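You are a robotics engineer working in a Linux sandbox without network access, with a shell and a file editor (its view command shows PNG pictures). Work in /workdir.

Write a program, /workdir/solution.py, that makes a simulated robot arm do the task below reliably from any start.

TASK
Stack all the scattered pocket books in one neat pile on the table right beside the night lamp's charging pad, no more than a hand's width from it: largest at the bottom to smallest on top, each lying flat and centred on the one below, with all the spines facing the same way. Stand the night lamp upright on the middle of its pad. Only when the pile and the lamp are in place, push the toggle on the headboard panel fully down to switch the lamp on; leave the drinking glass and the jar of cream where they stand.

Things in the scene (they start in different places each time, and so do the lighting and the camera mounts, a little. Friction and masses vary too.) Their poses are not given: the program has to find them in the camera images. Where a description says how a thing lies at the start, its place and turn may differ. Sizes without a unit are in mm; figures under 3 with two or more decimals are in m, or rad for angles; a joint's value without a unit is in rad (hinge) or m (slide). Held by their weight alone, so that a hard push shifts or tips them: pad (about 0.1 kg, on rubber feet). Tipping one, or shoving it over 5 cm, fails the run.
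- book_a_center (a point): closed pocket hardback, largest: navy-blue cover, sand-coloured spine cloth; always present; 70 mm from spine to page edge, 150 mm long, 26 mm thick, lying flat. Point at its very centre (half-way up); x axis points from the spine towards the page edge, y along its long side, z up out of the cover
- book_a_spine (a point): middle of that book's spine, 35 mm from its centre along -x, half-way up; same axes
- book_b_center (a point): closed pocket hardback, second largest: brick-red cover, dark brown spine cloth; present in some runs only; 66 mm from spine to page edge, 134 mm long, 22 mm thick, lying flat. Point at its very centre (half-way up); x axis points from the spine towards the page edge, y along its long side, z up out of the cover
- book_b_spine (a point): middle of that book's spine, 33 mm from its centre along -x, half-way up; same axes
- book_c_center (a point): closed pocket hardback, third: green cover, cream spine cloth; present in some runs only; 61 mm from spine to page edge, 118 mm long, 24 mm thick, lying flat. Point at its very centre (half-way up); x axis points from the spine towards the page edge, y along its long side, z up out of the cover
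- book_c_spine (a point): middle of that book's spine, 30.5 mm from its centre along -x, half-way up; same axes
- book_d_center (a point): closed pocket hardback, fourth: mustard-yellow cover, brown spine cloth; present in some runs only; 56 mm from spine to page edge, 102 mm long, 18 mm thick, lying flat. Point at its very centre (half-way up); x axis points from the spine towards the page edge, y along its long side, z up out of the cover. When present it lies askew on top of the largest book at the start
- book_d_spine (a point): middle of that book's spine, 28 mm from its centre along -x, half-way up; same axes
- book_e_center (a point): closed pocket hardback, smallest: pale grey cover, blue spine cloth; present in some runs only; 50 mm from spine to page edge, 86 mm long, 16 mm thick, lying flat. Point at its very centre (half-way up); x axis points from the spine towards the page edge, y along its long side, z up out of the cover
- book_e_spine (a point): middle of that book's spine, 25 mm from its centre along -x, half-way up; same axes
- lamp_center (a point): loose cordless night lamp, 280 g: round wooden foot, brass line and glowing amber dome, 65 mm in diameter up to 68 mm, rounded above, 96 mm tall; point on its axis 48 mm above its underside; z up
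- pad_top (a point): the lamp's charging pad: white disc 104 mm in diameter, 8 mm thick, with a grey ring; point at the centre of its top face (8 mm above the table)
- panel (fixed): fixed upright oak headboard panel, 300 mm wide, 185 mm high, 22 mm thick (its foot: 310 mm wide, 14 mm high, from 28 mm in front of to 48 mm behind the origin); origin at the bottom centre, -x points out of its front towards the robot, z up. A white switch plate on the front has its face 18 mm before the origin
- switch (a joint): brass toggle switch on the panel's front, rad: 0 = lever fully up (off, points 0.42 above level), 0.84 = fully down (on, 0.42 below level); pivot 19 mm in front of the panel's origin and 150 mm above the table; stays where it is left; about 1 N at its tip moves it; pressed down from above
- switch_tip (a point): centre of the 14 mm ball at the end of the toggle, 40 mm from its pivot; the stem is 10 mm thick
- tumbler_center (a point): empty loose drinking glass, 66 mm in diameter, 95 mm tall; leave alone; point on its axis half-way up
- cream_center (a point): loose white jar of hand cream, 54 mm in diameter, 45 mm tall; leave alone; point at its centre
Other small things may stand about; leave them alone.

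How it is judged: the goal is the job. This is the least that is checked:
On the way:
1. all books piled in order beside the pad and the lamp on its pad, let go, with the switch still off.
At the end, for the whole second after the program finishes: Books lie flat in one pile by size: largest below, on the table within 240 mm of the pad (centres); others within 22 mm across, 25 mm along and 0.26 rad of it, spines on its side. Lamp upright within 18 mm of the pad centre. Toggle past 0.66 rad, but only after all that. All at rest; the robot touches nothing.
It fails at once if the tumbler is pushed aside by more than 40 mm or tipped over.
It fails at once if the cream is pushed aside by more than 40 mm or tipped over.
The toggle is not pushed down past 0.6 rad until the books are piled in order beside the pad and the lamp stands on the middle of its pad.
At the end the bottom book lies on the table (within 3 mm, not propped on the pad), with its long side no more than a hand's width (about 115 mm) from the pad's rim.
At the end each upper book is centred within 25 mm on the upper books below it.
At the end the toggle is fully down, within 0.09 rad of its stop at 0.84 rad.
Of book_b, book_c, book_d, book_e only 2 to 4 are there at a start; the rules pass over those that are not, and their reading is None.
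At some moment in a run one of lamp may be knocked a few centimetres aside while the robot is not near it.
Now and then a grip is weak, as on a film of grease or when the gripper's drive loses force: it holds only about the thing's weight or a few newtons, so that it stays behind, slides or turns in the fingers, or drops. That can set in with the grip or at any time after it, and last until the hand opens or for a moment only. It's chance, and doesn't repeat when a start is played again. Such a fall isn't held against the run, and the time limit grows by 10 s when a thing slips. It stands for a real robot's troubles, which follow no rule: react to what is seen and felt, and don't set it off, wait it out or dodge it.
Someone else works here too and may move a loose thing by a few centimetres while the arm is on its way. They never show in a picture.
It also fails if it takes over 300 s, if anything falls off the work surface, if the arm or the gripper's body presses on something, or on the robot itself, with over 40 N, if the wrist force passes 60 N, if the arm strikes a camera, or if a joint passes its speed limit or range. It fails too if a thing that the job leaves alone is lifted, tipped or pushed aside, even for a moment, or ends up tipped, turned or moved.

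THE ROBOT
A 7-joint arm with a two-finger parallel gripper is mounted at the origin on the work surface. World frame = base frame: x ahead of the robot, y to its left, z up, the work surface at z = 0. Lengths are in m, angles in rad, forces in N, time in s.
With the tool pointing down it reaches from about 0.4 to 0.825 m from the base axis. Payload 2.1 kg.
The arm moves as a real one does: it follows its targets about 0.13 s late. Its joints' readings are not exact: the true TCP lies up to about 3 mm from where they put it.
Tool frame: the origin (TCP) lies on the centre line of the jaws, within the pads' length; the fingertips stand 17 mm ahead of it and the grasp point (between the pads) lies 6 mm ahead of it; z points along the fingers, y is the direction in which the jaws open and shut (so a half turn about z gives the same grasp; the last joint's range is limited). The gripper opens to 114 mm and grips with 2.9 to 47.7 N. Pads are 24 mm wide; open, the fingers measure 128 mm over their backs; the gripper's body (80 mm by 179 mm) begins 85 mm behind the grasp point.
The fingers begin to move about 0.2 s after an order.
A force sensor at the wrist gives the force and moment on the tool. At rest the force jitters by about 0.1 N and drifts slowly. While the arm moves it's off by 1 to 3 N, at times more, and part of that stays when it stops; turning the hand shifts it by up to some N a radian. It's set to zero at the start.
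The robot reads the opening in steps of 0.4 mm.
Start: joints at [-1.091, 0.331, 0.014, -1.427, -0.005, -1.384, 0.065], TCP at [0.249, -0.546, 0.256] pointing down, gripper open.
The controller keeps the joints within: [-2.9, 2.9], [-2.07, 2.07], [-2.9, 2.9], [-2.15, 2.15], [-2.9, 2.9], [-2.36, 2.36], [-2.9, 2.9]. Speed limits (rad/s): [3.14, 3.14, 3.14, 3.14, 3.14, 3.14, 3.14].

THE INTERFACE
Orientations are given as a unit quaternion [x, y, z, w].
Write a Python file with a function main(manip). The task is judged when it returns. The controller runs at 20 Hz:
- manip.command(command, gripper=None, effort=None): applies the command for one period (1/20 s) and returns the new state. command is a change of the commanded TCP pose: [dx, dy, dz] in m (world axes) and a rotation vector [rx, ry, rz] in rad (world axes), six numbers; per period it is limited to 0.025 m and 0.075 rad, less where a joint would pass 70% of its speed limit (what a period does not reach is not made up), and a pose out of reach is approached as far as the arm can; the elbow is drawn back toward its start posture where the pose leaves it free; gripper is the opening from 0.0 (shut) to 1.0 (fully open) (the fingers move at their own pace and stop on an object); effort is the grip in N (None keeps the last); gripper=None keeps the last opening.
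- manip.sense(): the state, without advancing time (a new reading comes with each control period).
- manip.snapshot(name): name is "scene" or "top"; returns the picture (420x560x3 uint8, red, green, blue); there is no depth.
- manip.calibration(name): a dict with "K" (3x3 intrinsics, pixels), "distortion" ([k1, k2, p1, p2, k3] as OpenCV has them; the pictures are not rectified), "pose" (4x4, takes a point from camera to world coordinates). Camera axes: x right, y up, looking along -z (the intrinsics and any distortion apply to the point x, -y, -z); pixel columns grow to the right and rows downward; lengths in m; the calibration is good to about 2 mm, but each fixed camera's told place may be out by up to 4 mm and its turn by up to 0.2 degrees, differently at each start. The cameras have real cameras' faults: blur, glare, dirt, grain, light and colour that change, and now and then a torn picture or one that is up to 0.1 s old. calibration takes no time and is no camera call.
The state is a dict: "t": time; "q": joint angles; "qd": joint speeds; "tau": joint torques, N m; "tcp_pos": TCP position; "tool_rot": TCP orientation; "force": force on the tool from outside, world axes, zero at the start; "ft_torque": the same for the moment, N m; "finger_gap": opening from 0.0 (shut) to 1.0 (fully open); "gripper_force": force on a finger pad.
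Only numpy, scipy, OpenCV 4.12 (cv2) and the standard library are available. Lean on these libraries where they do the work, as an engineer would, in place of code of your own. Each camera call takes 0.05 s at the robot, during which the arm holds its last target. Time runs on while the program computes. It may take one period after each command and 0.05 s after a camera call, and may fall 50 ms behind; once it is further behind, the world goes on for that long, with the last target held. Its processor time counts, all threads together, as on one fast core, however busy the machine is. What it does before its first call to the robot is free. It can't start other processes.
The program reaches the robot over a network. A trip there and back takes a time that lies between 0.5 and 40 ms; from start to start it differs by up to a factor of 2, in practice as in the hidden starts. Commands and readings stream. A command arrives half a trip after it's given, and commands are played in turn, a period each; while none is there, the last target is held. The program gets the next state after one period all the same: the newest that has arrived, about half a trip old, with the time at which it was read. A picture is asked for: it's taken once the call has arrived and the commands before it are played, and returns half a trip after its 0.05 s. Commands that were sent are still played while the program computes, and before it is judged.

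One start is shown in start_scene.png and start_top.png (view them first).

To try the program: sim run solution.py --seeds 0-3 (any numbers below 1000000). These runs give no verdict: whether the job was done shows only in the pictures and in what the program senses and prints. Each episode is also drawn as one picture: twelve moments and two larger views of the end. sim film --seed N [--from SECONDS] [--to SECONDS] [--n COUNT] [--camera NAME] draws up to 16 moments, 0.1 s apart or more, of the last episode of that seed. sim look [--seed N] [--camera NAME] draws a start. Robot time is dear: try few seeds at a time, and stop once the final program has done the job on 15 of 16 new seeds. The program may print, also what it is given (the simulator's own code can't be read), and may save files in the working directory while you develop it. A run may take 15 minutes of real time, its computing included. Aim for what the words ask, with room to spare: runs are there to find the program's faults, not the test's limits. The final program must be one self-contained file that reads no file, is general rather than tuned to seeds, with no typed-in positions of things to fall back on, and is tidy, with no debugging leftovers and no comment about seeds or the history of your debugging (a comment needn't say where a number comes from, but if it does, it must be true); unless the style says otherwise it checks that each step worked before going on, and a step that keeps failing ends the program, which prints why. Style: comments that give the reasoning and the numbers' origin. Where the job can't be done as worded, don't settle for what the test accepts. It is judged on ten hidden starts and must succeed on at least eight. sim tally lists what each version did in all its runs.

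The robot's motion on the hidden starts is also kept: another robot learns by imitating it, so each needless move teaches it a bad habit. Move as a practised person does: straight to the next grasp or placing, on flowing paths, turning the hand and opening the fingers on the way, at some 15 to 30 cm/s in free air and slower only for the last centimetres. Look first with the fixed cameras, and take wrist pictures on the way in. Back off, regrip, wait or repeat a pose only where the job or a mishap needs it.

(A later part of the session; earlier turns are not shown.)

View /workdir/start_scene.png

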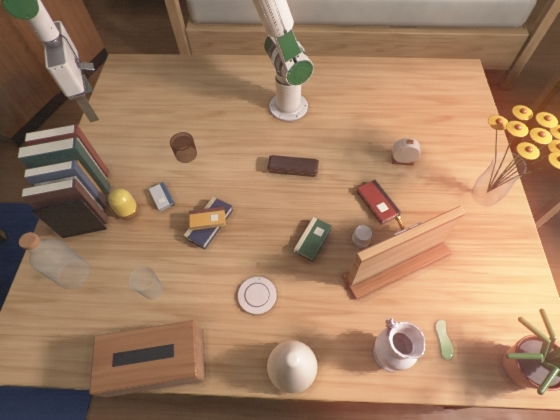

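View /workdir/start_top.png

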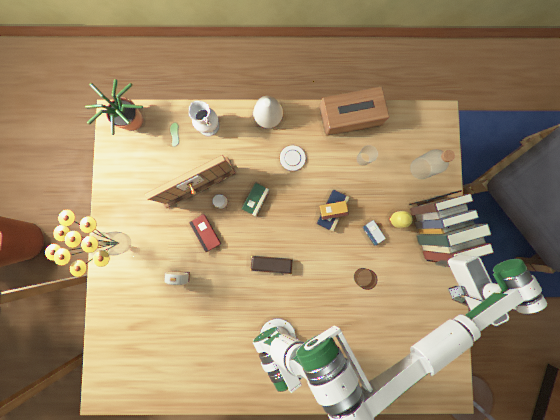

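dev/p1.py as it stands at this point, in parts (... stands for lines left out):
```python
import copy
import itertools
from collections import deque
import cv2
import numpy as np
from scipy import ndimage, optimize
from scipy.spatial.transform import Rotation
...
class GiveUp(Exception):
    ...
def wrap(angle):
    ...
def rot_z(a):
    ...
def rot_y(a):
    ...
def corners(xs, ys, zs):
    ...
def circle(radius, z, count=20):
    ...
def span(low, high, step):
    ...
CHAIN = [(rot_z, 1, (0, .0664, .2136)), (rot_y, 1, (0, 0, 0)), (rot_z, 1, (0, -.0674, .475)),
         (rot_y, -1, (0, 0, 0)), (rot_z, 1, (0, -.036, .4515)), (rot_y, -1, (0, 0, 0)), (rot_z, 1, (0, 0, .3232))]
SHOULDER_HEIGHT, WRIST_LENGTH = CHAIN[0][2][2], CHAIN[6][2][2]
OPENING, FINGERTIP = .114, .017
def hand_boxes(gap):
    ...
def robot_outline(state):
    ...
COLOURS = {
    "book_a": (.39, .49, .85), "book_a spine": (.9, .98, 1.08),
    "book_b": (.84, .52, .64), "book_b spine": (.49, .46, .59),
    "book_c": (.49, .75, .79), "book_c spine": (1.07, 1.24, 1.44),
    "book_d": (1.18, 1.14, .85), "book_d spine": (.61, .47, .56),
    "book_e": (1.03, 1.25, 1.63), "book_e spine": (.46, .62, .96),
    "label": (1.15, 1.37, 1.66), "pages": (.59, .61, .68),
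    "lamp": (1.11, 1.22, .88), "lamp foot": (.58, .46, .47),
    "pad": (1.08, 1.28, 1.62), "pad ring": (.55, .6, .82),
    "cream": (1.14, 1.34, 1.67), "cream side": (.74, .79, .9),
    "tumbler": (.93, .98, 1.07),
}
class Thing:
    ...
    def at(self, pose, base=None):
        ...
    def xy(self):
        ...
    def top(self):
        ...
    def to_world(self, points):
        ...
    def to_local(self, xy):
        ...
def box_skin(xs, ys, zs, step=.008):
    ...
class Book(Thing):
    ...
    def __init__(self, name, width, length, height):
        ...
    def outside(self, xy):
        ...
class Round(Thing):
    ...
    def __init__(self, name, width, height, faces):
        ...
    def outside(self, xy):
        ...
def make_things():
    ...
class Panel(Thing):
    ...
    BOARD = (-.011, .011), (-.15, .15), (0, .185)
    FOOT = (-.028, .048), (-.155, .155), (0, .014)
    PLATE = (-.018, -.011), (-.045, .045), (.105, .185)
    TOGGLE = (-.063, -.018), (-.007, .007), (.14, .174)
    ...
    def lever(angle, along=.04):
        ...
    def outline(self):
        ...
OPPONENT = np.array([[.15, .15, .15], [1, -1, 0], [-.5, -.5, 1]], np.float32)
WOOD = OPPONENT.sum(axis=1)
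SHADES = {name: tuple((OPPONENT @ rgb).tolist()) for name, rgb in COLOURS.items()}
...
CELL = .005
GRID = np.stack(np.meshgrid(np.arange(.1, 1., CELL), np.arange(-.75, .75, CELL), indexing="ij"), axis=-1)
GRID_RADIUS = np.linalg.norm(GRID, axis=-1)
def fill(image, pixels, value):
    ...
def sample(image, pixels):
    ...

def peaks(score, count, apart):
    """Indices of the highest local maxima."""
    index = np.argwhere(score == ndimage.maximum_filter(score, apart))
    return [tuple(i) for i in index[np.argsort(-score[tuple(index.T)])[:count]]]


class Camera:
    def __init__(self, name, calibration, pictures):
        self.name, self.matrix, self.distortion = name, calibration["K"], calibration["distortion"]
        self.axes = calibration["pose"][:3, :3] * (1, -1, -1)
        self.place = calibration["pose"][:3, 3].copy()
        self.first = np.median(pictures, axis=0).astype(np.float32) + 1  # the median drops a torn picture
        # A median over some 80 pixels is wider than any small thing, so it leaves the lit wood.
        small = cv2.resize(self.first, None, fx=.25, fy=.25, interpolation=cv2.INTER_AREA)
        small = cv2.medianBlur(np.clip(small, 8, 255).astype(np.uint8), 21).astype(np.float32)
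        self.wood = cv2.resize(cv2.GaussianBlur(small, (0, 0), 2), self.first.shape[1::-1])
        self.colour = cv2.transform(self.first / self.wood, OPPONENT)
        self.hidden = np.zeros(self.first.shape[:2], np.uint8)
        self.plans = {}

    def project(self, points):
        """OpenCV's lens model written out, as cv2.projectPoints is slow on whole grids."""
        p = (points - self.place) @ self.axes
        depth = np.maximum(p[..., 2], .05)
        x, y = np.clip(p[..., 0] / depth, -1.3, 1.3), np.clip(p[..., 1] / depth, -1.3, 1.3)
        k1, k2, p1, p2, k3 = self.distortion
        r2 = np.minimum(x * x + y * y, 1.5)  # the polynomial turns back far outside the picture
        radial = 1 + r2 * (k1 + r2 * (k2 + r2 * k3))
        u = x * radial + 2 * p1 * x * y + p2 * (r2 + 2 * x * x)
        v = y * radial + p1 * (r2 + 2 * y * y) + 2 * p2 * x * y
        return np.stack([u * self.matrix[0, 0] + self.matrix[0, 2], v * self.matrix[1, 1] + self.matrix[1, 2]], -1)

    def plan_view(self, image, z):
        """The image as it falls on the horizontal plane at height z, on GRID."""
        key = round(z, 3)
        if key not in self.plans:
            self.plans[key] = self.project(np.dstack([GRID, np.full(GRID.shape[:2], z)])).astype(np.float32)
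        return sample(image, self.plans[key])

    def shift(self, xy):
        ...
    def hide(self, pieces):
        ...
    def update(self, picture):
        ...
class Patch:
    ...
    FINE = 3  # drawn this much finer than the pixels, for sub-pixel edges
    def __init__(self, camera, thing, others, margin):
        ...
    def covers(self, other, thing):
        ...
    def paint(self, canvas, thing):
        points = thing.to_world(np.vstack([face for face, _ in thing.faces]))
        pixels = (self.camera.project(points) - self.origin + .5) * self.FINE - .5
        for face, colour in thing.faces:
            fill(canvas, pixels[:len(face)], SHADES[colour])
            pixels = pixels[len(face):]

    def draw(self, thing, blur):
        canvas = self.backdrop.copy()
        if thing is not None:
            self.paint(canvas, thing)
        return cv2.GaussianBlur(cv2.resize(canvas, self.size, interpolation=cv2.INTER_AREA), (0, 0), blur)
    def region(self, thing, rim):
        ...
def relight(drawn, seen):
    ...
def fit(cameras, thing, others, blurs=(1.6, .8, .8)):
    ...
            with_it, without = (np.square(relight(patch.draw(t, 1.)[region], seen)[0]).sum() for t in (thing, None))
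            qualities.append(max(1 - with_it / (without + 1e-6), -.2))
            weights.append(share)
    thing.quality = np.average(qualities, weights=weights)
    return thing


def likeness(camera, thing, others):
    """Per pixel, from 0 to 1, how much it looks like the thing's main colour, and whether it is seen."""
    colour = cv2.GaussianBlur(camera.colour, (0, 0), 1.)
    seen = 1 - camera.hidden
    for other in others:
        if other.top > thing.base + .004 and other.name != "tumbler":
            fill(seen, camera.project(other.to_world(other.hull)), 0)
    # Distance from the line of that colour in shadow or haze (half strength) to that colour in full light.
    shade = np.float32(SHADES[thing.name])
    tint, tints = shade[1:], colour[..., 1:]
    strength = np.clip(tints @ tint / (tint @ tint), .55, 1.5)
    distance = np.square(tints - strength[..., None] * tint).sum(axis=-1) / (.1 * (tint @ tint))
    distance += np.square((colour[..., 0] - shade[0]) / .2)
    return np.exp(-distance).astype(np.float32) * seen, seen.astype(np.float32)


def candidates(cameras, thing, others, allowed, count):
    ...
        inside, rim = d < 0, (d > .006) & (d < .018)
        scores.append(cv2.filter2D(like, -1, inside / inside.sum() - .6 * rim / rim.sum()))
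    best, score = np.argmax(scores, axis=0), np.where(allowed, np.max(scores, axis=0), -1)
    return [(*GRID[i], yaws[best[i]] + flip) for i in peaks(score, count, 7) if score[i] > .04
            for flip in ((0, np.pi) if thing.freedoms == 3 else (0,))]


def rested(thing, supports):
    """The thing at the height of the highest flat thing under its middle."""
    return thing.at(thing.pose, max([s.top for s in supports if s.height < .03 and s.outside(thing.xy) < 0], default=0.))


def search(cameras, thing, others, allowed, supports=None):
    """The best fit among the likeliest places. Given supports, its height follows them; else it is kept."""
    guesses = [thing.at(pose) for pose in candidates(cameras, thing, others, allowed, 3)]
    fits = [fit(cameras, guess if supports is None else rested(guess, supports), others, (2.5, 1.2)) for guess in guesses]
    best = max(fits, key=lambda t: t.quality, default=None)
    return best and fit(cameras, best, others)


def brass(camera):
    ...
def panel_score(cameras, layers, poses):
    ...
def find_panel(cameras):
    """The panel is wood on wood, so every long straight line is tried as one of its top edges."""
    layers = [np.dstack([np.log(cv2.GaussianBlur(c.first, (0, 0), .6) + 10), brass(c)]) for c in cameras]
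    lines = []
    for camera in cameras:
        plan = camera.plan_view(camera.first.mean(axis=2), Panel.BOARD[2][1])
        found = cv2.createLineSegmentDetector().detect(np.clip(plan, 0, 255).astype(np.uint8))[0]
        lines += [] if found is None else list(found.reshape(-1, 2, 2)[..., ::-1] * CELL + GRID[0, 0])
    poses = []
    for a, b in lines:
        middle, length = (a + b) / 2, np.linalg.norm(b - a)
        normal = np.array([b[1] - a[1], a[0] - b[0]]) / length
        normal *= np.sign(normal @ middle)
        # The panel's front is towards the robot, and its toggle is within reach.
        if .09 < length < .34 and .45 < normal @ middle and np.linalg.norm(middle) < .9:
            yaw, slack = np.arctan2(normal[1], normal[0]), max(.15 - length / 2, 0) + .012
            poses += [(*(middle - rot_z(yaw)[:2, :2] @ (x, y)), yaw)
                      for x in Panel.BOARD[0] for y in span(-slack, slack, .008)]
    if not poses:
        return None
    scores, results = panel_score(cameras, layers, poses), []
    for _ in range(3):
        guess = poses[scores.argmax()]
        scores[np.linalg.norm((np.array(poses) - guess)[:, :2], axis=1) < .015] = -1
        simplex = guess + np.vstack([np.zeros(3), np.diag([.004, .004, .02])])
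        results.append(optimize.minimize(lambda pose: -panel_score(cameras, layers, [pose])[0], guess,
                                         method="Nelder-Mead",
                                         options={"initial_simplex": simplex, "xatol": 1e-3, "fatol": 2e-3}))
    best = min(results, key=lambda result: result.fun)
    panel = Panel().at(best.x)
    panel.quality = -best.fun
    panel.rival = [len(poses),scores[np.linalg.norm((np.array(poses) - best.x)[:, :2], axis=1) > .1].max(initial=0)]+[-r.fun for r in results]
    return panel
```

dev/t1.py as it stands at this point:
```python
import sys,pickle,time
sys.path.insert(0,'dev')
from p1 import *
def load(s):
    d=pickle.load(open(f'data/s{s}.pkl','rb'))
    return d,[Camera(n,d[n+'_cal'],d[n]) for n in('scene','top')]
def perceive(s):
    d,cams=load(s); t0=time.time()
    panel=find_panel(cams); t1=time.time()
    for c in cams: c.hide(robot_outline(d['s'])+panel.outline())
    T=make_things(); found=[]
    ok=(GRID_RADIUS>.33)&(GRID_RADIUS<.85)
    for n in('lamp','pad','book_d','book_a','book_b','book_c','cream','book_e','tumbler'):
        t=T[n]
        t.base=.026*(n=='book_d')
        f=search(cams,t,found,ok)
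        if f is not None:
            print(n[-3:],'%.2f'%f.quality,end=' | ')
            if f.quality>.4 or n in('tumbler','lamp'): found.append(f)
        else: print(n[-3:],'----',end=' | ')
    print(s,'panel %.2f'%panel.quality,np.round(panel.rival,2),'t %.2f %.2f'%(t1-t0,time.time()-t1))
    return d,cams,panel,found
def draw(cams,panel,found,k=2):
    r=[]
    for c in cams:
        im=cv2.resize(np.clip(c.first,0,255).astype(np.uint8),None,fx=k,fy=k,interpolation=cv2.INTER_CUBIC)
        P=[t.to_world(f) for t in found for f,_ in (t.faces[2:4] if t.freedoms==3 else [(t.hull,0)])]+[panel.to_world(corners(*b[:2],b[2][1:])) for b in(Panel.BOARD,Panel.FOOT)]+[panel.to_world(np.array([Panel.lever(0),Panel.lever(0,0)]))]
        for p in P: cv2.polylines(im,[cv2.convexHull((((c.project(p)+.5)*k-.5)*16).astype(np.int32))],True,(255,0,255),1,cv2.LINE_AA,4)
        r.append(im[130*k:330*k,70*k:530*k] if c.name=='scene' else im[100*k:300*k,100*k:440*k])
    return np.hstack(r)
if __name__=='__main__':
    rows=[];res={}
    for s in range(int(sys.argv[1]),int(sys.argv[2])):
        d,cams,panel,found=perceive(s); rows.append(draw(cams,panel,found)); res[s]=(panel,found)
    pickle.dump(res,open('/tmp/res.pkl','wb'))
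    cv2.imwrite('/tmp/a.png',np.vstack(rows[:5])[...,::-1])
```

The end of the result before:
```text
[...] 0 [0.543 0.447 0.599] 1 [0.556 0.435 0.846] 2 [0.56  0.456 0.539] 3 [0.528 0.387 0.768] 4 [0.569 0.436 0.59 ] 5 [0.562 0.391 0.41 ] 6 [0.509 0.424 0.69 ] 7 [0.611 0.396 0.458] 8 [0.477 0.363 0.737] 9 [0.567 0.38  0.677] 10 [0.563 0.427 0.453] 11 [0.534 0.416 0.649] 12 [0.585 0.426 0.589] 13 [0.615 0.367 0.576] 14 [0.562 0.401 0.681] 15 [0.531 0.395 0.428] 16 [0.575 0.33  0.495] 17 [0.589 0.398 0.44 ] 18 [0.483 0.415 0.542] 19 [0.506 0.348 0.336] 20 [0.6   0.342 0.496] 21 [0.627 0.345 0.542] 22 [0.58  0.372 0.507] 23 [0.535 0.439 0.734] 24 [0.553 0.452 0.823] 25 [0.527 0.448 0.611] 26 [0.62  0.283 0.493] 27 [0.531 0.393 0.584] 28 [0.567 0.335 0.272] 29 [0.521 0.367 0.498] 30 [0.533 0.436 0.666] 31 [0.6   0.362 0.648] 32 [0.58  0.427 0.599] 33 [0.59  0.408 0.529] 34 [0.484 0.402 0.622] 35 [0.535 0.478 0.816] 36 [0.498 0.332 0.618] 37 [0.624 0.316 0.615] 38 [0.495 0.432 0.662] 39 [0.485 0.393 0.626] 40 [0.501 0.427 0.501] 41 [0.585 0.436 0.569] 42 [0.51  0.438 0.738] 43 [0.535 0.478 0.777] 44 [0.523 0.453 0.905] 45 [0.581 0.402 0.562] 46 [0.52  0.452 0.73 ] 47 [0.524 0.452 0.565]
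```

```bash
cd /workdir; export OMP_NUM_THREADS=1; python3 -m cProfile -s tottime dev/t1.py 0 4 | head -32 | cut -c1-150; cat > dev/v.py <<'E'
import sys;sys.path.insert(0,'dev')
from t1 import *
rows=[draw(*perceive(int(s))[1:]) for s in sys.argv[1:]]
cv2.imwrite('/tmp/a.png',np.vstack(rows)[...,::-1])
E
python3 dev/v.py 16 30 27 38 14 >/dev/null
```

View /tmp/a.png

```text
amp 0.55 | pad 0.78 | k_d 0.60 | k_a 0.71 | k_b 0.69 | k_c 0.63 | eam 0.80 | k_e 0.85 | ler 0.32 | 0 panel 0.68 [2.404e+03 3.900e-01 6.700e-01 5.200e-
amp 0.63 | pad 0.83 | k_d 0.50 | k_a 0.62 | k_b 0.08 | k_c 0.75 | eam 0.67 | k_e 0.81 | ler 0.52 | 1 panel 0.65 [2.092e+03 3.400e-01 6.500e-01 5.200e-
amp 0.59 | pad 0.84 | k_d 0.61 | k_a 0.77 | k_b 0.07 | k_c 0.76 | eam 0.86 | k_e 0.75 | ler 0.40 | 2 panel 0.74 [2.11e+03 4.30e-01 7.40e-01 7.40e-01 4
amp 0.65 | pad 0.92 | k_d 0.62 | k_a 0.58 | k_b 0.82 | k_c 0.14 | eam 0.89 | k_e 0.91 | ler 0.52 | 3 panel 0.71 [2.01e+03 3.90e-01 7.10e-01 7.00e-01 5
         1614101 function calls (1595545 primitive calls) in 16.925 seconds

   Ordered by: internal time

   ncalls  tottime  percall  cumtime  percall filename:lineno(function)
      256    5.309    0.021    5.309    0.021 {filter2D}
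    26228    1.705    0.000    1.705    0.000 {method 'reduce' of 'numpy.ufunc' objects}
     7099    1.564    0.000    2.305    0.000 p1.py:240(project)
      608    0.753    0.001    2.913    0.005 p1.py:432(panel_score)
       72    0.625    0.009    1.240    0.017 p1.py:375(likeness)
     8546    0.598    0.000    0.612    0.000 shape_base.py:380(stack)
     4913    0.483    0.000    0.483    0.000 {GaussianBlur}
      204    0.364    0.002    3.705    0.018 p1.py:337(fit)
     3674    0.290    0.000    0.290    0.000 {resize}
     4852    0.237    0.000    0.237    0.000 {method 'copy' of 'numpy.ndarray' objects}
     1418    0.235    0.000    0.235    0.000 {method 'partition' of 'numpy.ndarray' objects}
     1368    0.195    0.000    0.195    0.000 {remap}
    25510    0.172    0.000    0.172    0.000 {method 'astype' of 'numpy.ndarray' objects}
    17694    0.159    0.000    0.159    0.000 _methods.py:98(_clip)
     5739    0.155    0.000    0.251    0.000 p1.py:118(to_world)
        1    0.151    0.151    0.151    0.151 {imwrite}
    15678    0.148    0.000    0.148    0.000 {fillConvexPoly}
      444    0.134    0.000    0.158    0.000 _linalg.py:2442(lstsq)
    14627    0.128    0.000    0.178    0.000 p1.py:21(rot_z)
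        4    0.121    0.030    3.415    0.854 p1.py:458(find_panel)
     8940    0.111    0.000    1.239    0.000 _methods.py:117(_mean)
     3407    0.101    0.000    1.044    0.000 p1.py:309(paint)
    91/88    0.094    0.001    0.103    0.001 {built-in method _imp.create_dynamic}
```

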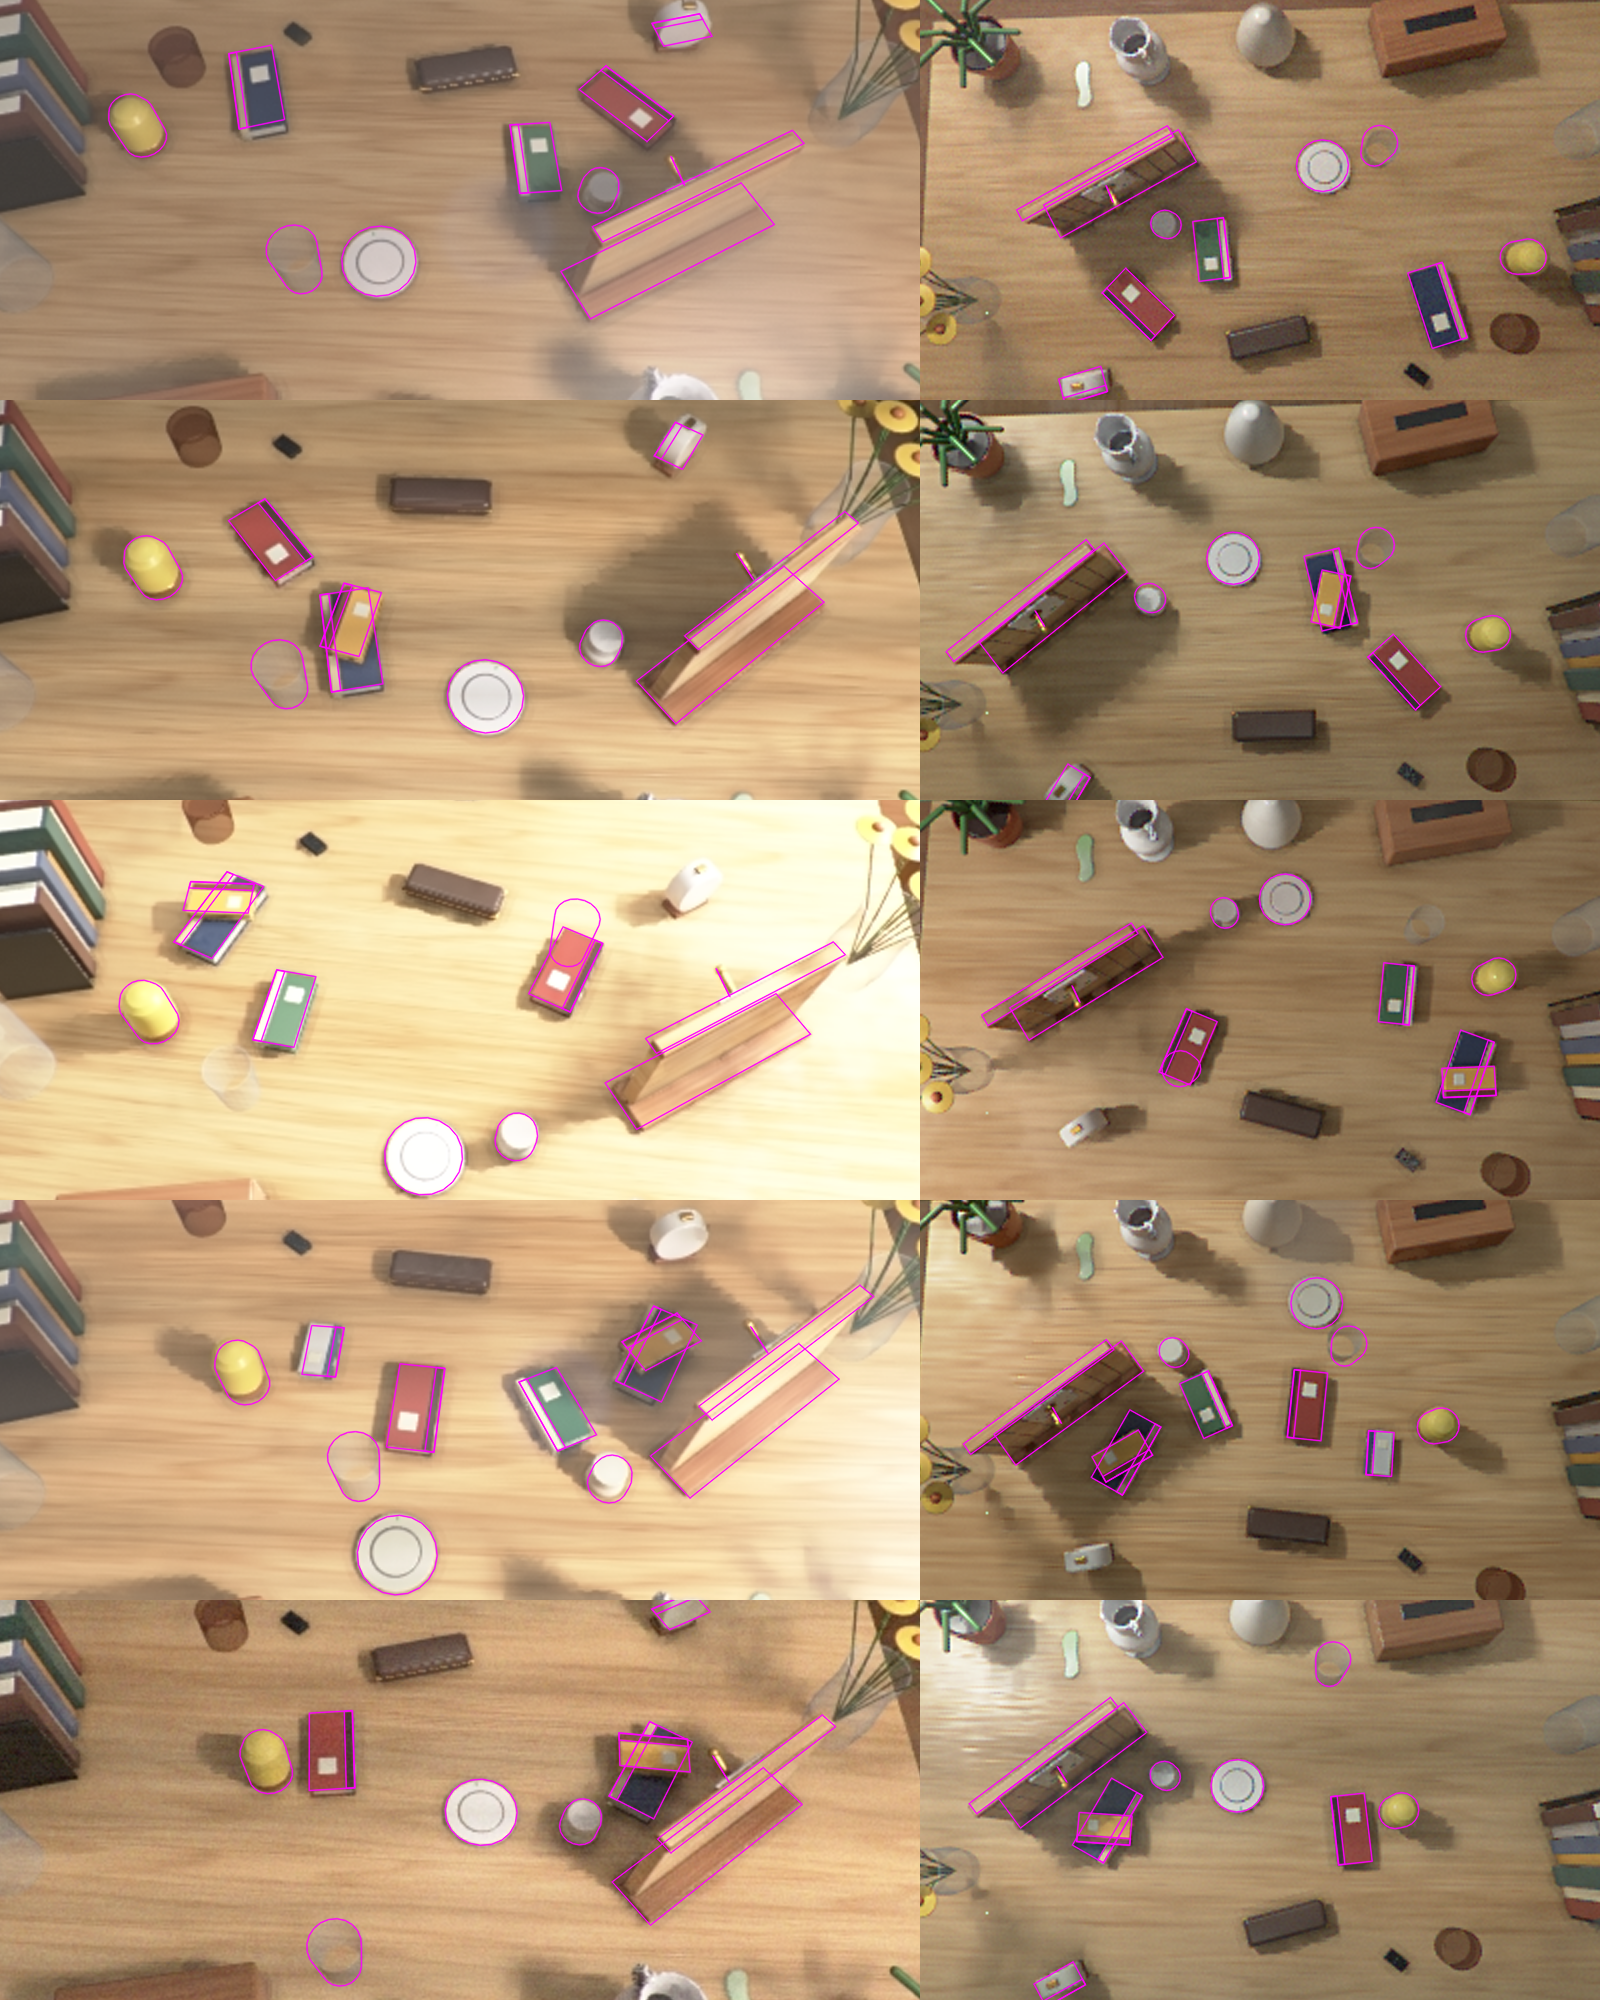

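```bash
cd /workdir; python3 - <<'E'
s=open('dev/p1.py').read()
i=s.index('def likeness');j=s.index('def rested')
s=s[:i]+'''def likeness(camera, thing, others, z):
    """On GRID at height z: how much each cell has the thing's main colour (0 to 1), and whether it is seen."""
    seen = 1 - camera.hidden
    for other in others:
        if other.top > thing.base + .004 and other.name != "tumbler":
            fill(seen, camera.project(other.to_world(other.hull)), 0)
    seen = camera.plan_view(seen, z).astype(np.float32)
    light, red, blue = cv2.split(cv2.GaussianBlur(camera.plan_view(camera.colour, z), (0, 0), .8))
    own_light, own_red, own_blue = SHADES[thing.name]
    # The tint may be anywhere from about half strength (shadow, haze) to one and a half (bright light).
    power = own_red ** 2 + own_blue ** 2
    strength = np.clip((red * own_red + blue * own_blue) / power, .55, 1.5)
    distance = ((red - strength * own_red) ** 2 + (blue - strength * own_blue) ** 2) / (.1 * power + .001)
    return np.exp(-np.minimum(distance + ((light - own_light) / .2) ** 2, 20)) * seen, seen


def candidates(cameras, thing, others, allowed, count):
    """Poses where the thing's colour fills its footprint but not the ground around it."""
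    z = thing.top if thing.height < .05 else thing.base + .6 * thing.height
    like, seen = np.sum([likeness(camera, thing, others, z) for camera in cameras], axis=0)
    like = (like + .03) / (seen + .1)  # ground that neither camera sees counts as a weak maybe
    reach = 19  # cells: the largest book's half diagonal and a rim
    around = np.moveaxis(np.mgrid[-reach:reach + 1, -reach:reach + 1], 0, -1).reshape(-1, 2) * CELL
    yaws = np.arange(12) * np.pi / 12 if thing.freedoms == 3 else np.zeros(1)
    distance = np.array([thing.at((0, 0, yaw)).outside(around) for yaw in yaws]).T
    inside, rim = distance < 0, (distance > .006) & (distance < .018)
    kernels = (inside / inside.sum(axis=0) - .6 * rim / rim.sum(axis=0)).astype(np.float32)
    # Only the cells with most of that colour around them are worth the full test.
    size = int(thing.length / CELL) | 1
    rough = np.where(allowed, cv2.blur(like, (size, size)) - .5 * cv2.blur(like, (2 * size, 2 * size)), -1)[::2, ::2]
    cells = 2 * np.array(np.unravel_index(np.argsort(-rough, axis=None)[:min(300, allowed.sum() // 4)], rough.shape))
    windows = np.lib.stride_tricks.sliding_window_view(np.pad(like, reach), (2 * reach + 1,) * 2)
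    scores = windows[tuple(cells)].reshape(-1, len(kernels)) @ kernels
    places, poses = GRID[tuple(cells)], []
    for _ in range(count):
        cell, turn = np.unravel_index(scores.argmax(), scores.shape)
        if scores[cell, turn] < .06:
            break
        poses += [(*places[cell], yaws[turn] + flip) for flip in (0, np.pi)[:thing.freedoms - 1]]
        scores[np.linalg.norm(places - places[cell], axis=1) < .03] = 0
    return poses


'''+s[j:]
s=s.replace("allowed, 3)]","allowed, 6 if thing.freedoms == 2 else 3)]")
i=s.index('def peaks');j=s.index('class Camera');s=s[:i]+s[j:]
s=s.replace('''            pixels = pixels[len(face):]
''','''            pixels = pixels[len(face):]
        if thing.name == "tumbler":  # no tint where the camera looks through its mouth at its bottom
            pixels = (self.camera.project(points) - self.origin + .5) * self.FINE - .5
            area, clear = cv2.intersectConvexConvex(*np.split(pixels.astype(np.float32), 2))
            if area > 1:
                fill(canvas, clear, WOOD.tolist())
''')
s=s.replace("    scores, results = panel_score(cameras, layers, poses), []\n","""    scores = np.concatenate([panel_score(cameras, layers, poses[i:i + 64]) for i in range(0, len(poses), 64)])
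    results = []
""").replace("for _ in range(3):\n        guess","for _ in range(2):\n        guess")
s=s.replace("p = (points - self.place) @ self.axes","p = (points - self.place.astype(points.dtype)) @ self.axes.astype(points.dtype)").replace("k1, k2, p1, p2, k3 = self.distortion","(k1, k2, p1, p2, k3), ((fx, _, cx), (_, fy, cy), _) = self.distortion, self.matrix").replace("np.stack([u * self.matrix[0, 0] + self.matrix[0, 2], v * self.matrix[1, 1] + self.matrix[1, 2]], -1)","np.stack([u * fx + cx, v * fy + cy], axis=-1)").replace('name, calibration["K"], calibration["distortion"]','name, calibration["K"].tolist(), calibration["distortion"].tolist()')
s=s.replace("self.project(np.dstack([GRID, np.full(GRID.shape[:2], z)])).astype(np.float32)","self.project(np.dstack([GRID, np.full(GRID.shape[:2], z)]).astype(np.float32))")
s+='''

def has_blue_spine(cameras, book):
    """Tells the grey book from other pale things of its size, whose dark side is not blue."""
    ratios = []
    for x in (-book.width / 2 + .006, 0):
        line = book.to_world(corners([x], np.linspace(-.03, .01, 6), [book.height]))[None]
        rgb = np.mean([sample(camera.first, camera.project(line))[0] for camera in cameras], axis=(0, 1))
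        ratios.append(rgb[2] / rgb[0])
    book.blue = ratios[0] / ratios[1]
    return ratios[0] > 1.05 * ratios[1]


def find_things(cameras):
    """Every task thing in the first pictures. The surest is taken first, so look-alikes cannot steal its place."""
    things, found = make_things(), {}
    things["book_d"].base = things["book_a"].height  # the task says that it starts on the largest book
    in_reach = (GRID_RADIUS > .36) & (GRID_RADIUS < .85)
    tumbler = things.pop("tumbler")
    guesses = {name: search(cameras, thing, [], in_reach) for name, thing in things.items()}
    while guesses := {name: guess for name, guess in guesses.items() if guess}:
        best = guesses.pop(max(guesses, key=lambda name: guesses[name].quality))
        # In practice pictures true things scored over 0.4 and false ones under 0.2, pale ones excepted.
        if best.quality < .3 or best.name == "book_e" and not (has_blue_spine(cameras, best) and best.quality > .45):
            continue
        found[best.name] = best
        for name, guess in guesses.items():
            if best.outside(guess.xy) < .02:
                guesses[name] = search(cameras, things[name], list(found.values()), in_reach)
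    free = (GRID_RADIUS > .36) & (GRID_RADIUS < .92)
    for thing in found.values():
        free &= thing.outside(GRID) > .025
    if tumbler := search(cameras, tumbler, list(found.values()), free):
        found["tumbler"] = tumbler
    return found


def align(cameras, things):
    """Each camera is told a few mm wrong. Shift both so that they agree, on the middle between them."""
    gaps = []
    for thing in things:
        if thing.height < .05:
            one, two = (fit([camera], thing, [t for t in things if t is not thing], (1., .8)) for camera in cameras)
            if min(one.quality, two.quality) > .4:
                gaps.append(one.xy - two.xy)
    if gaps:
        cameras[0].shift(-np.median(gaps, axis=0) / 2)
        cameras[1].shift(np.median(gaps, axis=0) / 2)
    return gaps


def clutter_heights(cameras, things):
    """Heights on GRID of whatever else stands on the table, from its outlines in the two cameras."""
    masks = []  # 0 bare table, 1 cannot tell, 2 something
    for camera in cameras:
        light, red, blue = cv2.split(cv2.GaussianBlur(camera.colour, (0, 0), 1.))
        light /= WOOD[0]
        solid = (np.hypot(red, blue) > .1 * light + .03) | (light < .4)  # shadows are untinted, and lighter than this
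        solid = cv2.morphologyEx(solid.astype(np.uint8), cv2.MORPH_CLOSE, np.ones((5, 5), np.uint8))
        known = camera.hidden.copy()
        for thing in things:
            fill(known, camera.project(thing.to_world(thing.hull)), 1)
        known = cv2.dilate(known, np.ones((5, 5), np.uint8))
        solid = cv2.morphologyEx(solid * (1 - known), cv2.MORPH_OPEN, np.ones((3, 3), np.uint8))
        masks.append(np.maximum(2 * solid, known))
        camera.mask = masks[-1]
    one, two = (camera.plan_view(mask, .005) for camera, mask in zip(cameras, masks))
    standing = cv2.morphologyEx((one * two >= 2).astype(np.uint8), cv2.MORPH_OPEN, np.ones((3, 3), np.uint8)) > 0
    # A column over a cell can only be as tall as it stays inside both outlines.
    levels = np.arange(.005, .3, .01, dtype=np.float32)
    voxels = np.empty((standing.sum(), len(levels), 3), np.float32)
    voxels[..., :2], voxels[..., 2] = GRID[standing][:, None], levels
    pixels = [np.clip(camera.project(voxels) + .5, 0, np.subtract(mask.shape[::-1], 1)).astype(np.int32)
              for camera, mask in zip(cameras, masks)]
    views = [mask[p[..., 1], p[..., 0]] for mask, p in zip(masks, pixels)]
    inside = np.logical_and.accumulate((views[0] > 0) & (views[1] > 0), axis=1)
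    # That bound is far too high over wide things, so each blob is cut down to the height its outlines call for.
    blobs, count = ndimage.label(standing)
    blob = np.broadcast_to(blobs[standing][:, None], inside.shape)
    needed = np.zeros(count + 1)
    for p, view in zip(pixels, views):
        use = inside & (view == 2)
        z, owner, ray = voxels[..., 2][use], blob[use], (p[..., 1] // 2 * 1000 + p[..., 0] // 2)[use]
        order = np.argsort(z, kind="stable")
        lowest = order[np.unique(ray[order], return_index=True)[1]]
        for label in np.unique(owner[lowest]):
            needed[label] = max(needed[label], np.percentile(z[lowest][owner[lowest] == label], 98))
    heights = np.zeros(standing.shape)
    heights[standing] = np.minimum(.01 * inside.sum(axis=1), 1.2 * needed[blobs[standing]] + .01)  # with some to spare
    return heights
'''
open('dev/p1.py','w').write(s)
s=open('dev/t1.py').read()
i=s.index("    T=make");j=s.index("def draw")
s=s[:i]+'''    F=find_things(cams); t2=time.time()
    gaps=align(cams,list(F.values()))
    for n in F: F[n]=fit(cams,F[n],[t for m,t in F.items() if m!=n])
    t3=time.time()
    H=clutter_heights(cams,list(F.values())); panel.H=H
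    print('%2d'%s,' '.join('%s %s'%(n[-1] if 'book' in n else n[:3],'%.2f'%F[n].quality if n in F else '----') for n in make_things()),'pan %.2f'%panel.quality,'blue %.2f'%(F['book_e'].blue if 'book_e' in F else 0),(np.median(gaps,0)*1e3).round(1),(np.std(gaps,0)*1e3).round(1),'t',np.diff([t0,t1,t2,t3,time.time()]).round(2))
    return d,cams,panel,list(F.values())
'''+s[j:]
s=s.replace("    pickle.dump(res","""    hs=[]
    for p,f in res.values():
        h=cv2.applyColorMap((p.H/.3*255).clip(0,255).astype(np.uint8),cv2.COLORMAP_JET);h[p.H==0]=0
        for t in f: h[(t.outside(GRID)<0)&(p.H==0)]=160
        q=((p.to_world(Panel.skin)[:,:2]-GRID[0,0])/CELL).astype(int);h[q[:,0],q[:,1]]=255
        hs.append(h[::-1,::-1])
    cv2.imwrite('/tmp/b.png',np.vstack([np.hstack(hs[i:i+6]) for i in range(0,len(hs)-5,6)]))
    pickle.dump(res""")
open('dev/t1.py','w').write(s)
E
export OMP_NUM_THREADS=1; python3 dev/t1.py 0 48
```

View /tmp/b.png

```text
 0 a ---- b 0.83 c 0.71 d 0.69 e 0.93 lam 0.65 pad 0.93 cre 0.90 tum 0.50 pan 0.67 blue 1.33 [-9.8 -0.9] [0.9 1. ] t [0.47 1.02 0.21 0.05]
 1 a 0.76 b ---- c 0.88 d 0.87 e 0.90 lam 0.66 pad 0.94 cre 0.83 tum 0.69 pan 0.65 blue 1.43 [ 6.2 -8. ] [1.  0.8] t [0.25 1.17 0.22 0.06]
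 2 a 0.80 b ---- c 0.83 d 0.88 e 0.79 lam 0.62 pad 0.93 cre 0.91 tum 0.54 pan 0.74 blue 1.25 [-4.2  4.8] [1.  0.9] t [0.27 1.24 0.22 0.08]
 3 a ---- b 0.83 c ---- d 0.62 e 0.93 lam 0.66 pad 0.93 cre 0.89 tum 0.67 pan 0.71 blue 1.34 [0.8 2.2] [1.3 0.7] t [0.27 1.15 0.19 0.08]
 4 a ---- b 0.84 c ---- d 0.59 e ---- lam 0.57 pad 0.95 cre 0.88 tum 0.61 pan 0.66 blue 0.00 [-5.  -2.7] [0.9 1.5] t [0.3  1.2  0.16 0.06]
 5 a ---- b 0.90 c 0.77 d 0.65 e ---- lam 0.72 pad 0.94 cre 0.29 tum 0.60 pan 0.66 blue 0.00 [ 0.1 -3.6] [4.6 3.1] t [0.26 0.98 0.28 0.07]
 6 a 0.79 b 0.70 c ---- d 0.90 e 0.91 lam 0.64 pad 0.92 cre 0.91 tum 0.59 pan 0.71 blue 1.36 [3.8 0.7] [0.7 0.3] t [0.44 1.85 0.32 0.07]
 7 a ---- b ---- c 0.86 d 0.67 e 0.92 lam 0.63 pad 0.95 cre 0.91 tum 0.64 pan 0.73 blue 1.41 [-5.9  4. ] [1.1 1.2] t [0.44 1.04 0.2  0.06]
 8 a 0.69 b 0.81 c 0.72 d 0.87 e 0.93 lam 0.66 pad 0.92 cre 0.89 tum 0.56 pan 0.66 blue 1.37 [5.4 1.4] [1.  1.1] t [0.31 1.73 0.4  0.09]
 9 a ---- b 0.83 c 0.74 d 0.59 e 0.91 lam 0.59 pad 0.95 cre 0.86 tum 0.06 pan 0.64 blue 1.25 [-6.9  1.9] [1.8 0.7] t [0.27 1.03 0.24 0.08]
10 a 0.77 b 0.88 c 0.75 d 0.91 e 0.90 lam 0.66 pad 0.95 cre 0.91 tum 0.66 pan 0.66 blue 1.50 [2.3 3.6] [0.8 0.7] t [0.29 1.49 0.25 0.06]
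11 a ---- b 0.85 c ---- d 0.52 e 0.93 lam 0.59 pad 0.95 cre ---- tum 0.61 pan 0.49 blue 1.34 [ 2.2 -0.5] [1.3 0.6] t [0.51 0.97 0.15 0.05]
12 a ---- b 0.84 c 0.80 d 0.66 e 0.93 lam 0.65 pad 0.94 cre 0.79 tum 0.61 pan 0.64 blue 1.43 [ 4.1 -3.2] [1.2 1.1] t [0.23 0.89 0.21 0.05]
13 a ---- b 0.84 c 0.88 d 0.61 e 0.94 lam 0.69 pad 0.94 cre 0.89 tum 0.64 pan 0.64 blue 1.28 [-5.8 -2.3] [1.2 0.5] t [0.23 0.93 0.19 0.05]
14 a 0.33 b 0.87 c ---- d 0.56 e ---- lam 0.67 pad 0.94 cre 0.86 tum 0.46 pan 0.67 blue 0.00 [2.6 0.5] [0.9 0.4] t [0.23 0.94 0.17 0.06]
15 a ---- b ---- c 0.76 d 0.62 e 0.91 lam 0.72 pad 0.92 cre 0.31 tum 0.63 pan 0.63 blue 1.42 [ 1.7 -0.6] [0.7 0.6] t [0.24 0.89 0.16 0.05]
16 a 0.85 b 0.80 c 0.71 d ---- e 0.49 lam 0.67 pad 0.94 cre 0.91 tum 0.69 pan 0.57 blue 1.05 [8.4 5.6] [5.5 1.5] t [0.24 0.85 0.2  0.04]
17 a 0.81 b 0.82 c ---- d 0.87 e 0.92 lam 0.65 pad 0.93 cre 0.89 tum 0.53 pan 0.63 blue 1.06 [ 8.3 -4.3] [1.2 0.3] t [0.26 0.98 0.21 0.05]
18 a ---- b 0.87 c 0.82 d 0.59 e 0.87 lam 0.54 pad 0.93 cre 0.83 tum 0.55 pan 0.56 blue 1.37 [ 3.  -0.4] [0.7 0.9] t [0.25 0.92 0.22 0.06]
19 a 0.79 b 0.78 c 0.72 d 0.89 e 0.95 lam 0.69 pad 0.93 cre 0.93 tum 0.65 pan 0.61 blue 1.32 [-8.  -0.3] [1.  0.9] t [0.26 1.02 0.25 0.06]
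20 a 0.77 b 0.79 c 0.81 d 0.87 e 0.93 lam 0.66 pad 0.90 cre 0.87 tum 0.64 pan 0.69 blue 1.46 [3.  0.6] [1.6 0.4] t [0.25 1.42 0.41 0.08]
21 a ---- b 0.87 c 0.83 d 0.59 e 0.88 lam 0.69 pad 0.94 cre 0.87 tum 0.53 pan 0.60 blue 1.39 [-4.9 -4. ] [1.2 1.6] t [0.25 1.14 0.34 0.07]
22 a ---- b 0.82 c 0.86 d 0.66 e 0.92 lam 0.67 pad 0.93 cre 0.86 tum 0.49 pan 0.74 blue 1.20 [-3.1  3.7] [1.5 0.6] t [0.29 1.35 0.22 0.05]
23 a 0.79 b ---- c 0.72 d ---- e 0.93 lam 0.66 pad 0.94 cre 0.90 tum 0.66 pan 0.66 blue 1.48 [-1.1  1.8] [1.5 0.8] t [0.22 0.83 0.17 0.05]
24 a 0.84 b 0.87 c ---- d ---- e 0.95 lam 0.68 pad 0.94 cre 0.91 tum 0.62 pan 0.63 blue 1.15 [ 3.8 -5.2] [1.2 0.6] t [0.22 1.03 0.18 0.06]
25 a 0.59 b 0.88 c 0.85 d 0.88 e ---- lam 0.72 pad 0.92 cre 0.35 tum 0.59 pan 0.65 blue 0.00 [ 2.2 -1.8] [2.7 3. ] t [0.22 1.18 0.2  0.04]
26 a 0.81 b 0.89 c 0.75 d 0.90 e 0.92 lam 0.70 pad 0.93 cre 0.89 tum 0.66 pan 0.60 blue 1.46 [6.7 4.6] [1.  0.9] t [0.26 1.16 0.39 0.08]
27 a ---- b 0.81 c 0.80 d 0.62 e ---- lam 0.42 pad 0.91 cre 0.91 tum 0.08 pan 0.66 blue 0.00 [2.9 5.6] [1.6 0.8] t [0.45 1.78 0.25 0.1 ]
28 a 0.86 b 0.85 c 0.84 d 0.90 e 0.94 lam 0.62 pad 0.89 cre 0.90 tum 0.60 pan 0.63 blue 1.35 [2.7 1.2] [1.5 0.6] t [0.32 1.79 0.32 0.07]
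29 a ---- b 0.85 c 0.79 d 0.66 e 0.87 lam 0.71 pad 0.93 cre 0.92 tum 0.55 pan 0.58 blue 1.32 [ 5.4 -1.8] [1.5 1. ] t [0.32 1.29 0.4  0.08]
30 a ---- b 0.87 c ---- d 0.65 e ---- lam 0.70 pad 0.95 cre 0.77 tum 0.62 pan 0.62 blue 0.00 [6.5 3.8] [2.2 0.8] t [0.38 1.21 0.2  0.07]
31 a ---- b 0.87 c 0.72 d 0.61 e 0.91 lam 0.67 pad 0.95 cre 0.83 tum 0.68 pan 0.64 blue 1.27 [-8. -1.] [1.5 1. ] t [0.33 1.01 0.23 0.06]
32 a 0.79 b 0.78 c ---- d 0.89 e 0.94 lam 0.70 pad 0.92 cre 0.89 tum 0.64 pan 0.59 blue 1.35 [-1.2 -6.1] [1.1 0.4] t [0.27 1.33 0.25 0.06]
33 a ---- b 0.82 c 0.76 d 0.60 e 0.94 lam 0.68 pad 0.95 cre 0.92 tum 0.59 pan 0.73 blue 1.46 [ 0.9 -0.8] [0.4 0.6] t [0.3  1.27 0.43 0.11]
34 a 0.87 b 0.73 c ---- d ---- e 0.94 lam 0.69 pad 0.94 cre 0.92 tum 0.62 pan 0.70 blue 1.41 [-1.2  2.8] [0.7 0.7] t [0.45 1.78 0.38 0.11]
35 a ---- b 0.85 c 0.73 d 0.63 e 0.92 lam 0.69 pad 0.94 cre 0.88 tum 0.69 pan 0.60 blue 1.40 [ 1.1 -4.4] [1.1 1.8] t [0.59 1.83 0.4  0.12]
36 a 0.76 b 0.88 c ---- d ---- e 0.94 lam 0.70 pad 0.94 cre 0.28 tum 0.65 pan 0.68 blue 1.30 [4.  7.4] [1.3 0.8] t [0.55 1.25 0.2  0.05]
37 a ---- b 0.89 c ---- d 0.55 e ---- lam 0.55 pad 0.94 cre 0.92 tum 0.55 pan 0.73 blue 0.00 [-2.5 -0.4] [0.7 0.8] t [0.26 1.52 0.26 0.1 ]
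38 a ---- b 0.85 c 0.72 d 0.63 e 0.92 lam 0.65 pad 0.90 cre 0.87 tum 0.33 pan 0.64 blue 1.23 [-4.6 -7.1] [1. 1.] t [0.36 1.5  0.35 0.08]
39 a ---- b 0.89 c 0.82 d 0.67 e 0.93 lam 0.71 pad 0.91 cre 0.84 tum 0.53 pan 0.68 blue 1.30 [5.1 3.6] [1.3 0.7] t [0.3  0.92 0.22 0.05]
40 a ---- b ---- c 0.81 d 0.61 e ---- lam 0.74 pad 0.94 cre 0.89 tum 0.62 pan 0.64 blue 0.00 [2.8 7.8] [1.2 0.3] t [0.28 1.52 0.29 0.1 ]
41 a ---- b 0.82 c ---- d 0.66 e ---- lam 0.72 pad 0.95 cre 0.91 tum 0.64 pan 0.63 blue 0.00 [3.3 0.6] [0.4 0.7] t [0.46 2.08 0.29 0.1 ]
42 a 0.66 b 0.88 c 0.82 d 0.84 e 0.89 lam 0.62 pad 0.95 cre 0.92 tum 0.72 pan 0.69 blue 1.37 [0.9 0. ] [0.6 0.8] t [0.55 1.94 0.31 0.05]
43 a 0.86 b ---- c 0.67 d ---- e 0.92 lam 0.76 pad 0.95 cre 0.91 tum 0.64 pan 0.66 blue 1.46 [-0.4 -0.1] [0.7 1.2] t [0.44 1.44 0.32 0.08]
44 a ---- b 0.86 c 0.76 d 0.61 e 0.87 lam 0.72 pad 0.93 cre 0.85 tum 0.58 pan 0.56 blue 1.23 [ 0.5 -0.3] [1.2 1.4] t [0.46 1.7  0.43 0.09]
45 a ---- b ---- c ---- d 0.58 e 0.86 lam 0.63 pad 0.92 cre 0.91 tum 0.57 pan 0.69 blue 1.22 [-7.8  4.2] [1.2 0.6] t [0.52 1.76 0.26 0.12]
46 a 0.87 b ---- c 0.69 d ---- e 0.94 lam 0.66 pad 0.95 cre 0.88 tum 0.67 pan 0.70 blue 1.51 [1.2 0.6] [1.  0.6] t [0.49 1.2  0.22 0.06]
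47 a 0.80 b ---- c 0.81 d 0.91 e 0.95 lam 0.64 pad 0.94 cre 0.91 tum 0.58 pan 0.67 blue 1.27 [-0.9 -7.1] [0.9 1.4] t [0.28 1.58 0.32 0.07]
```

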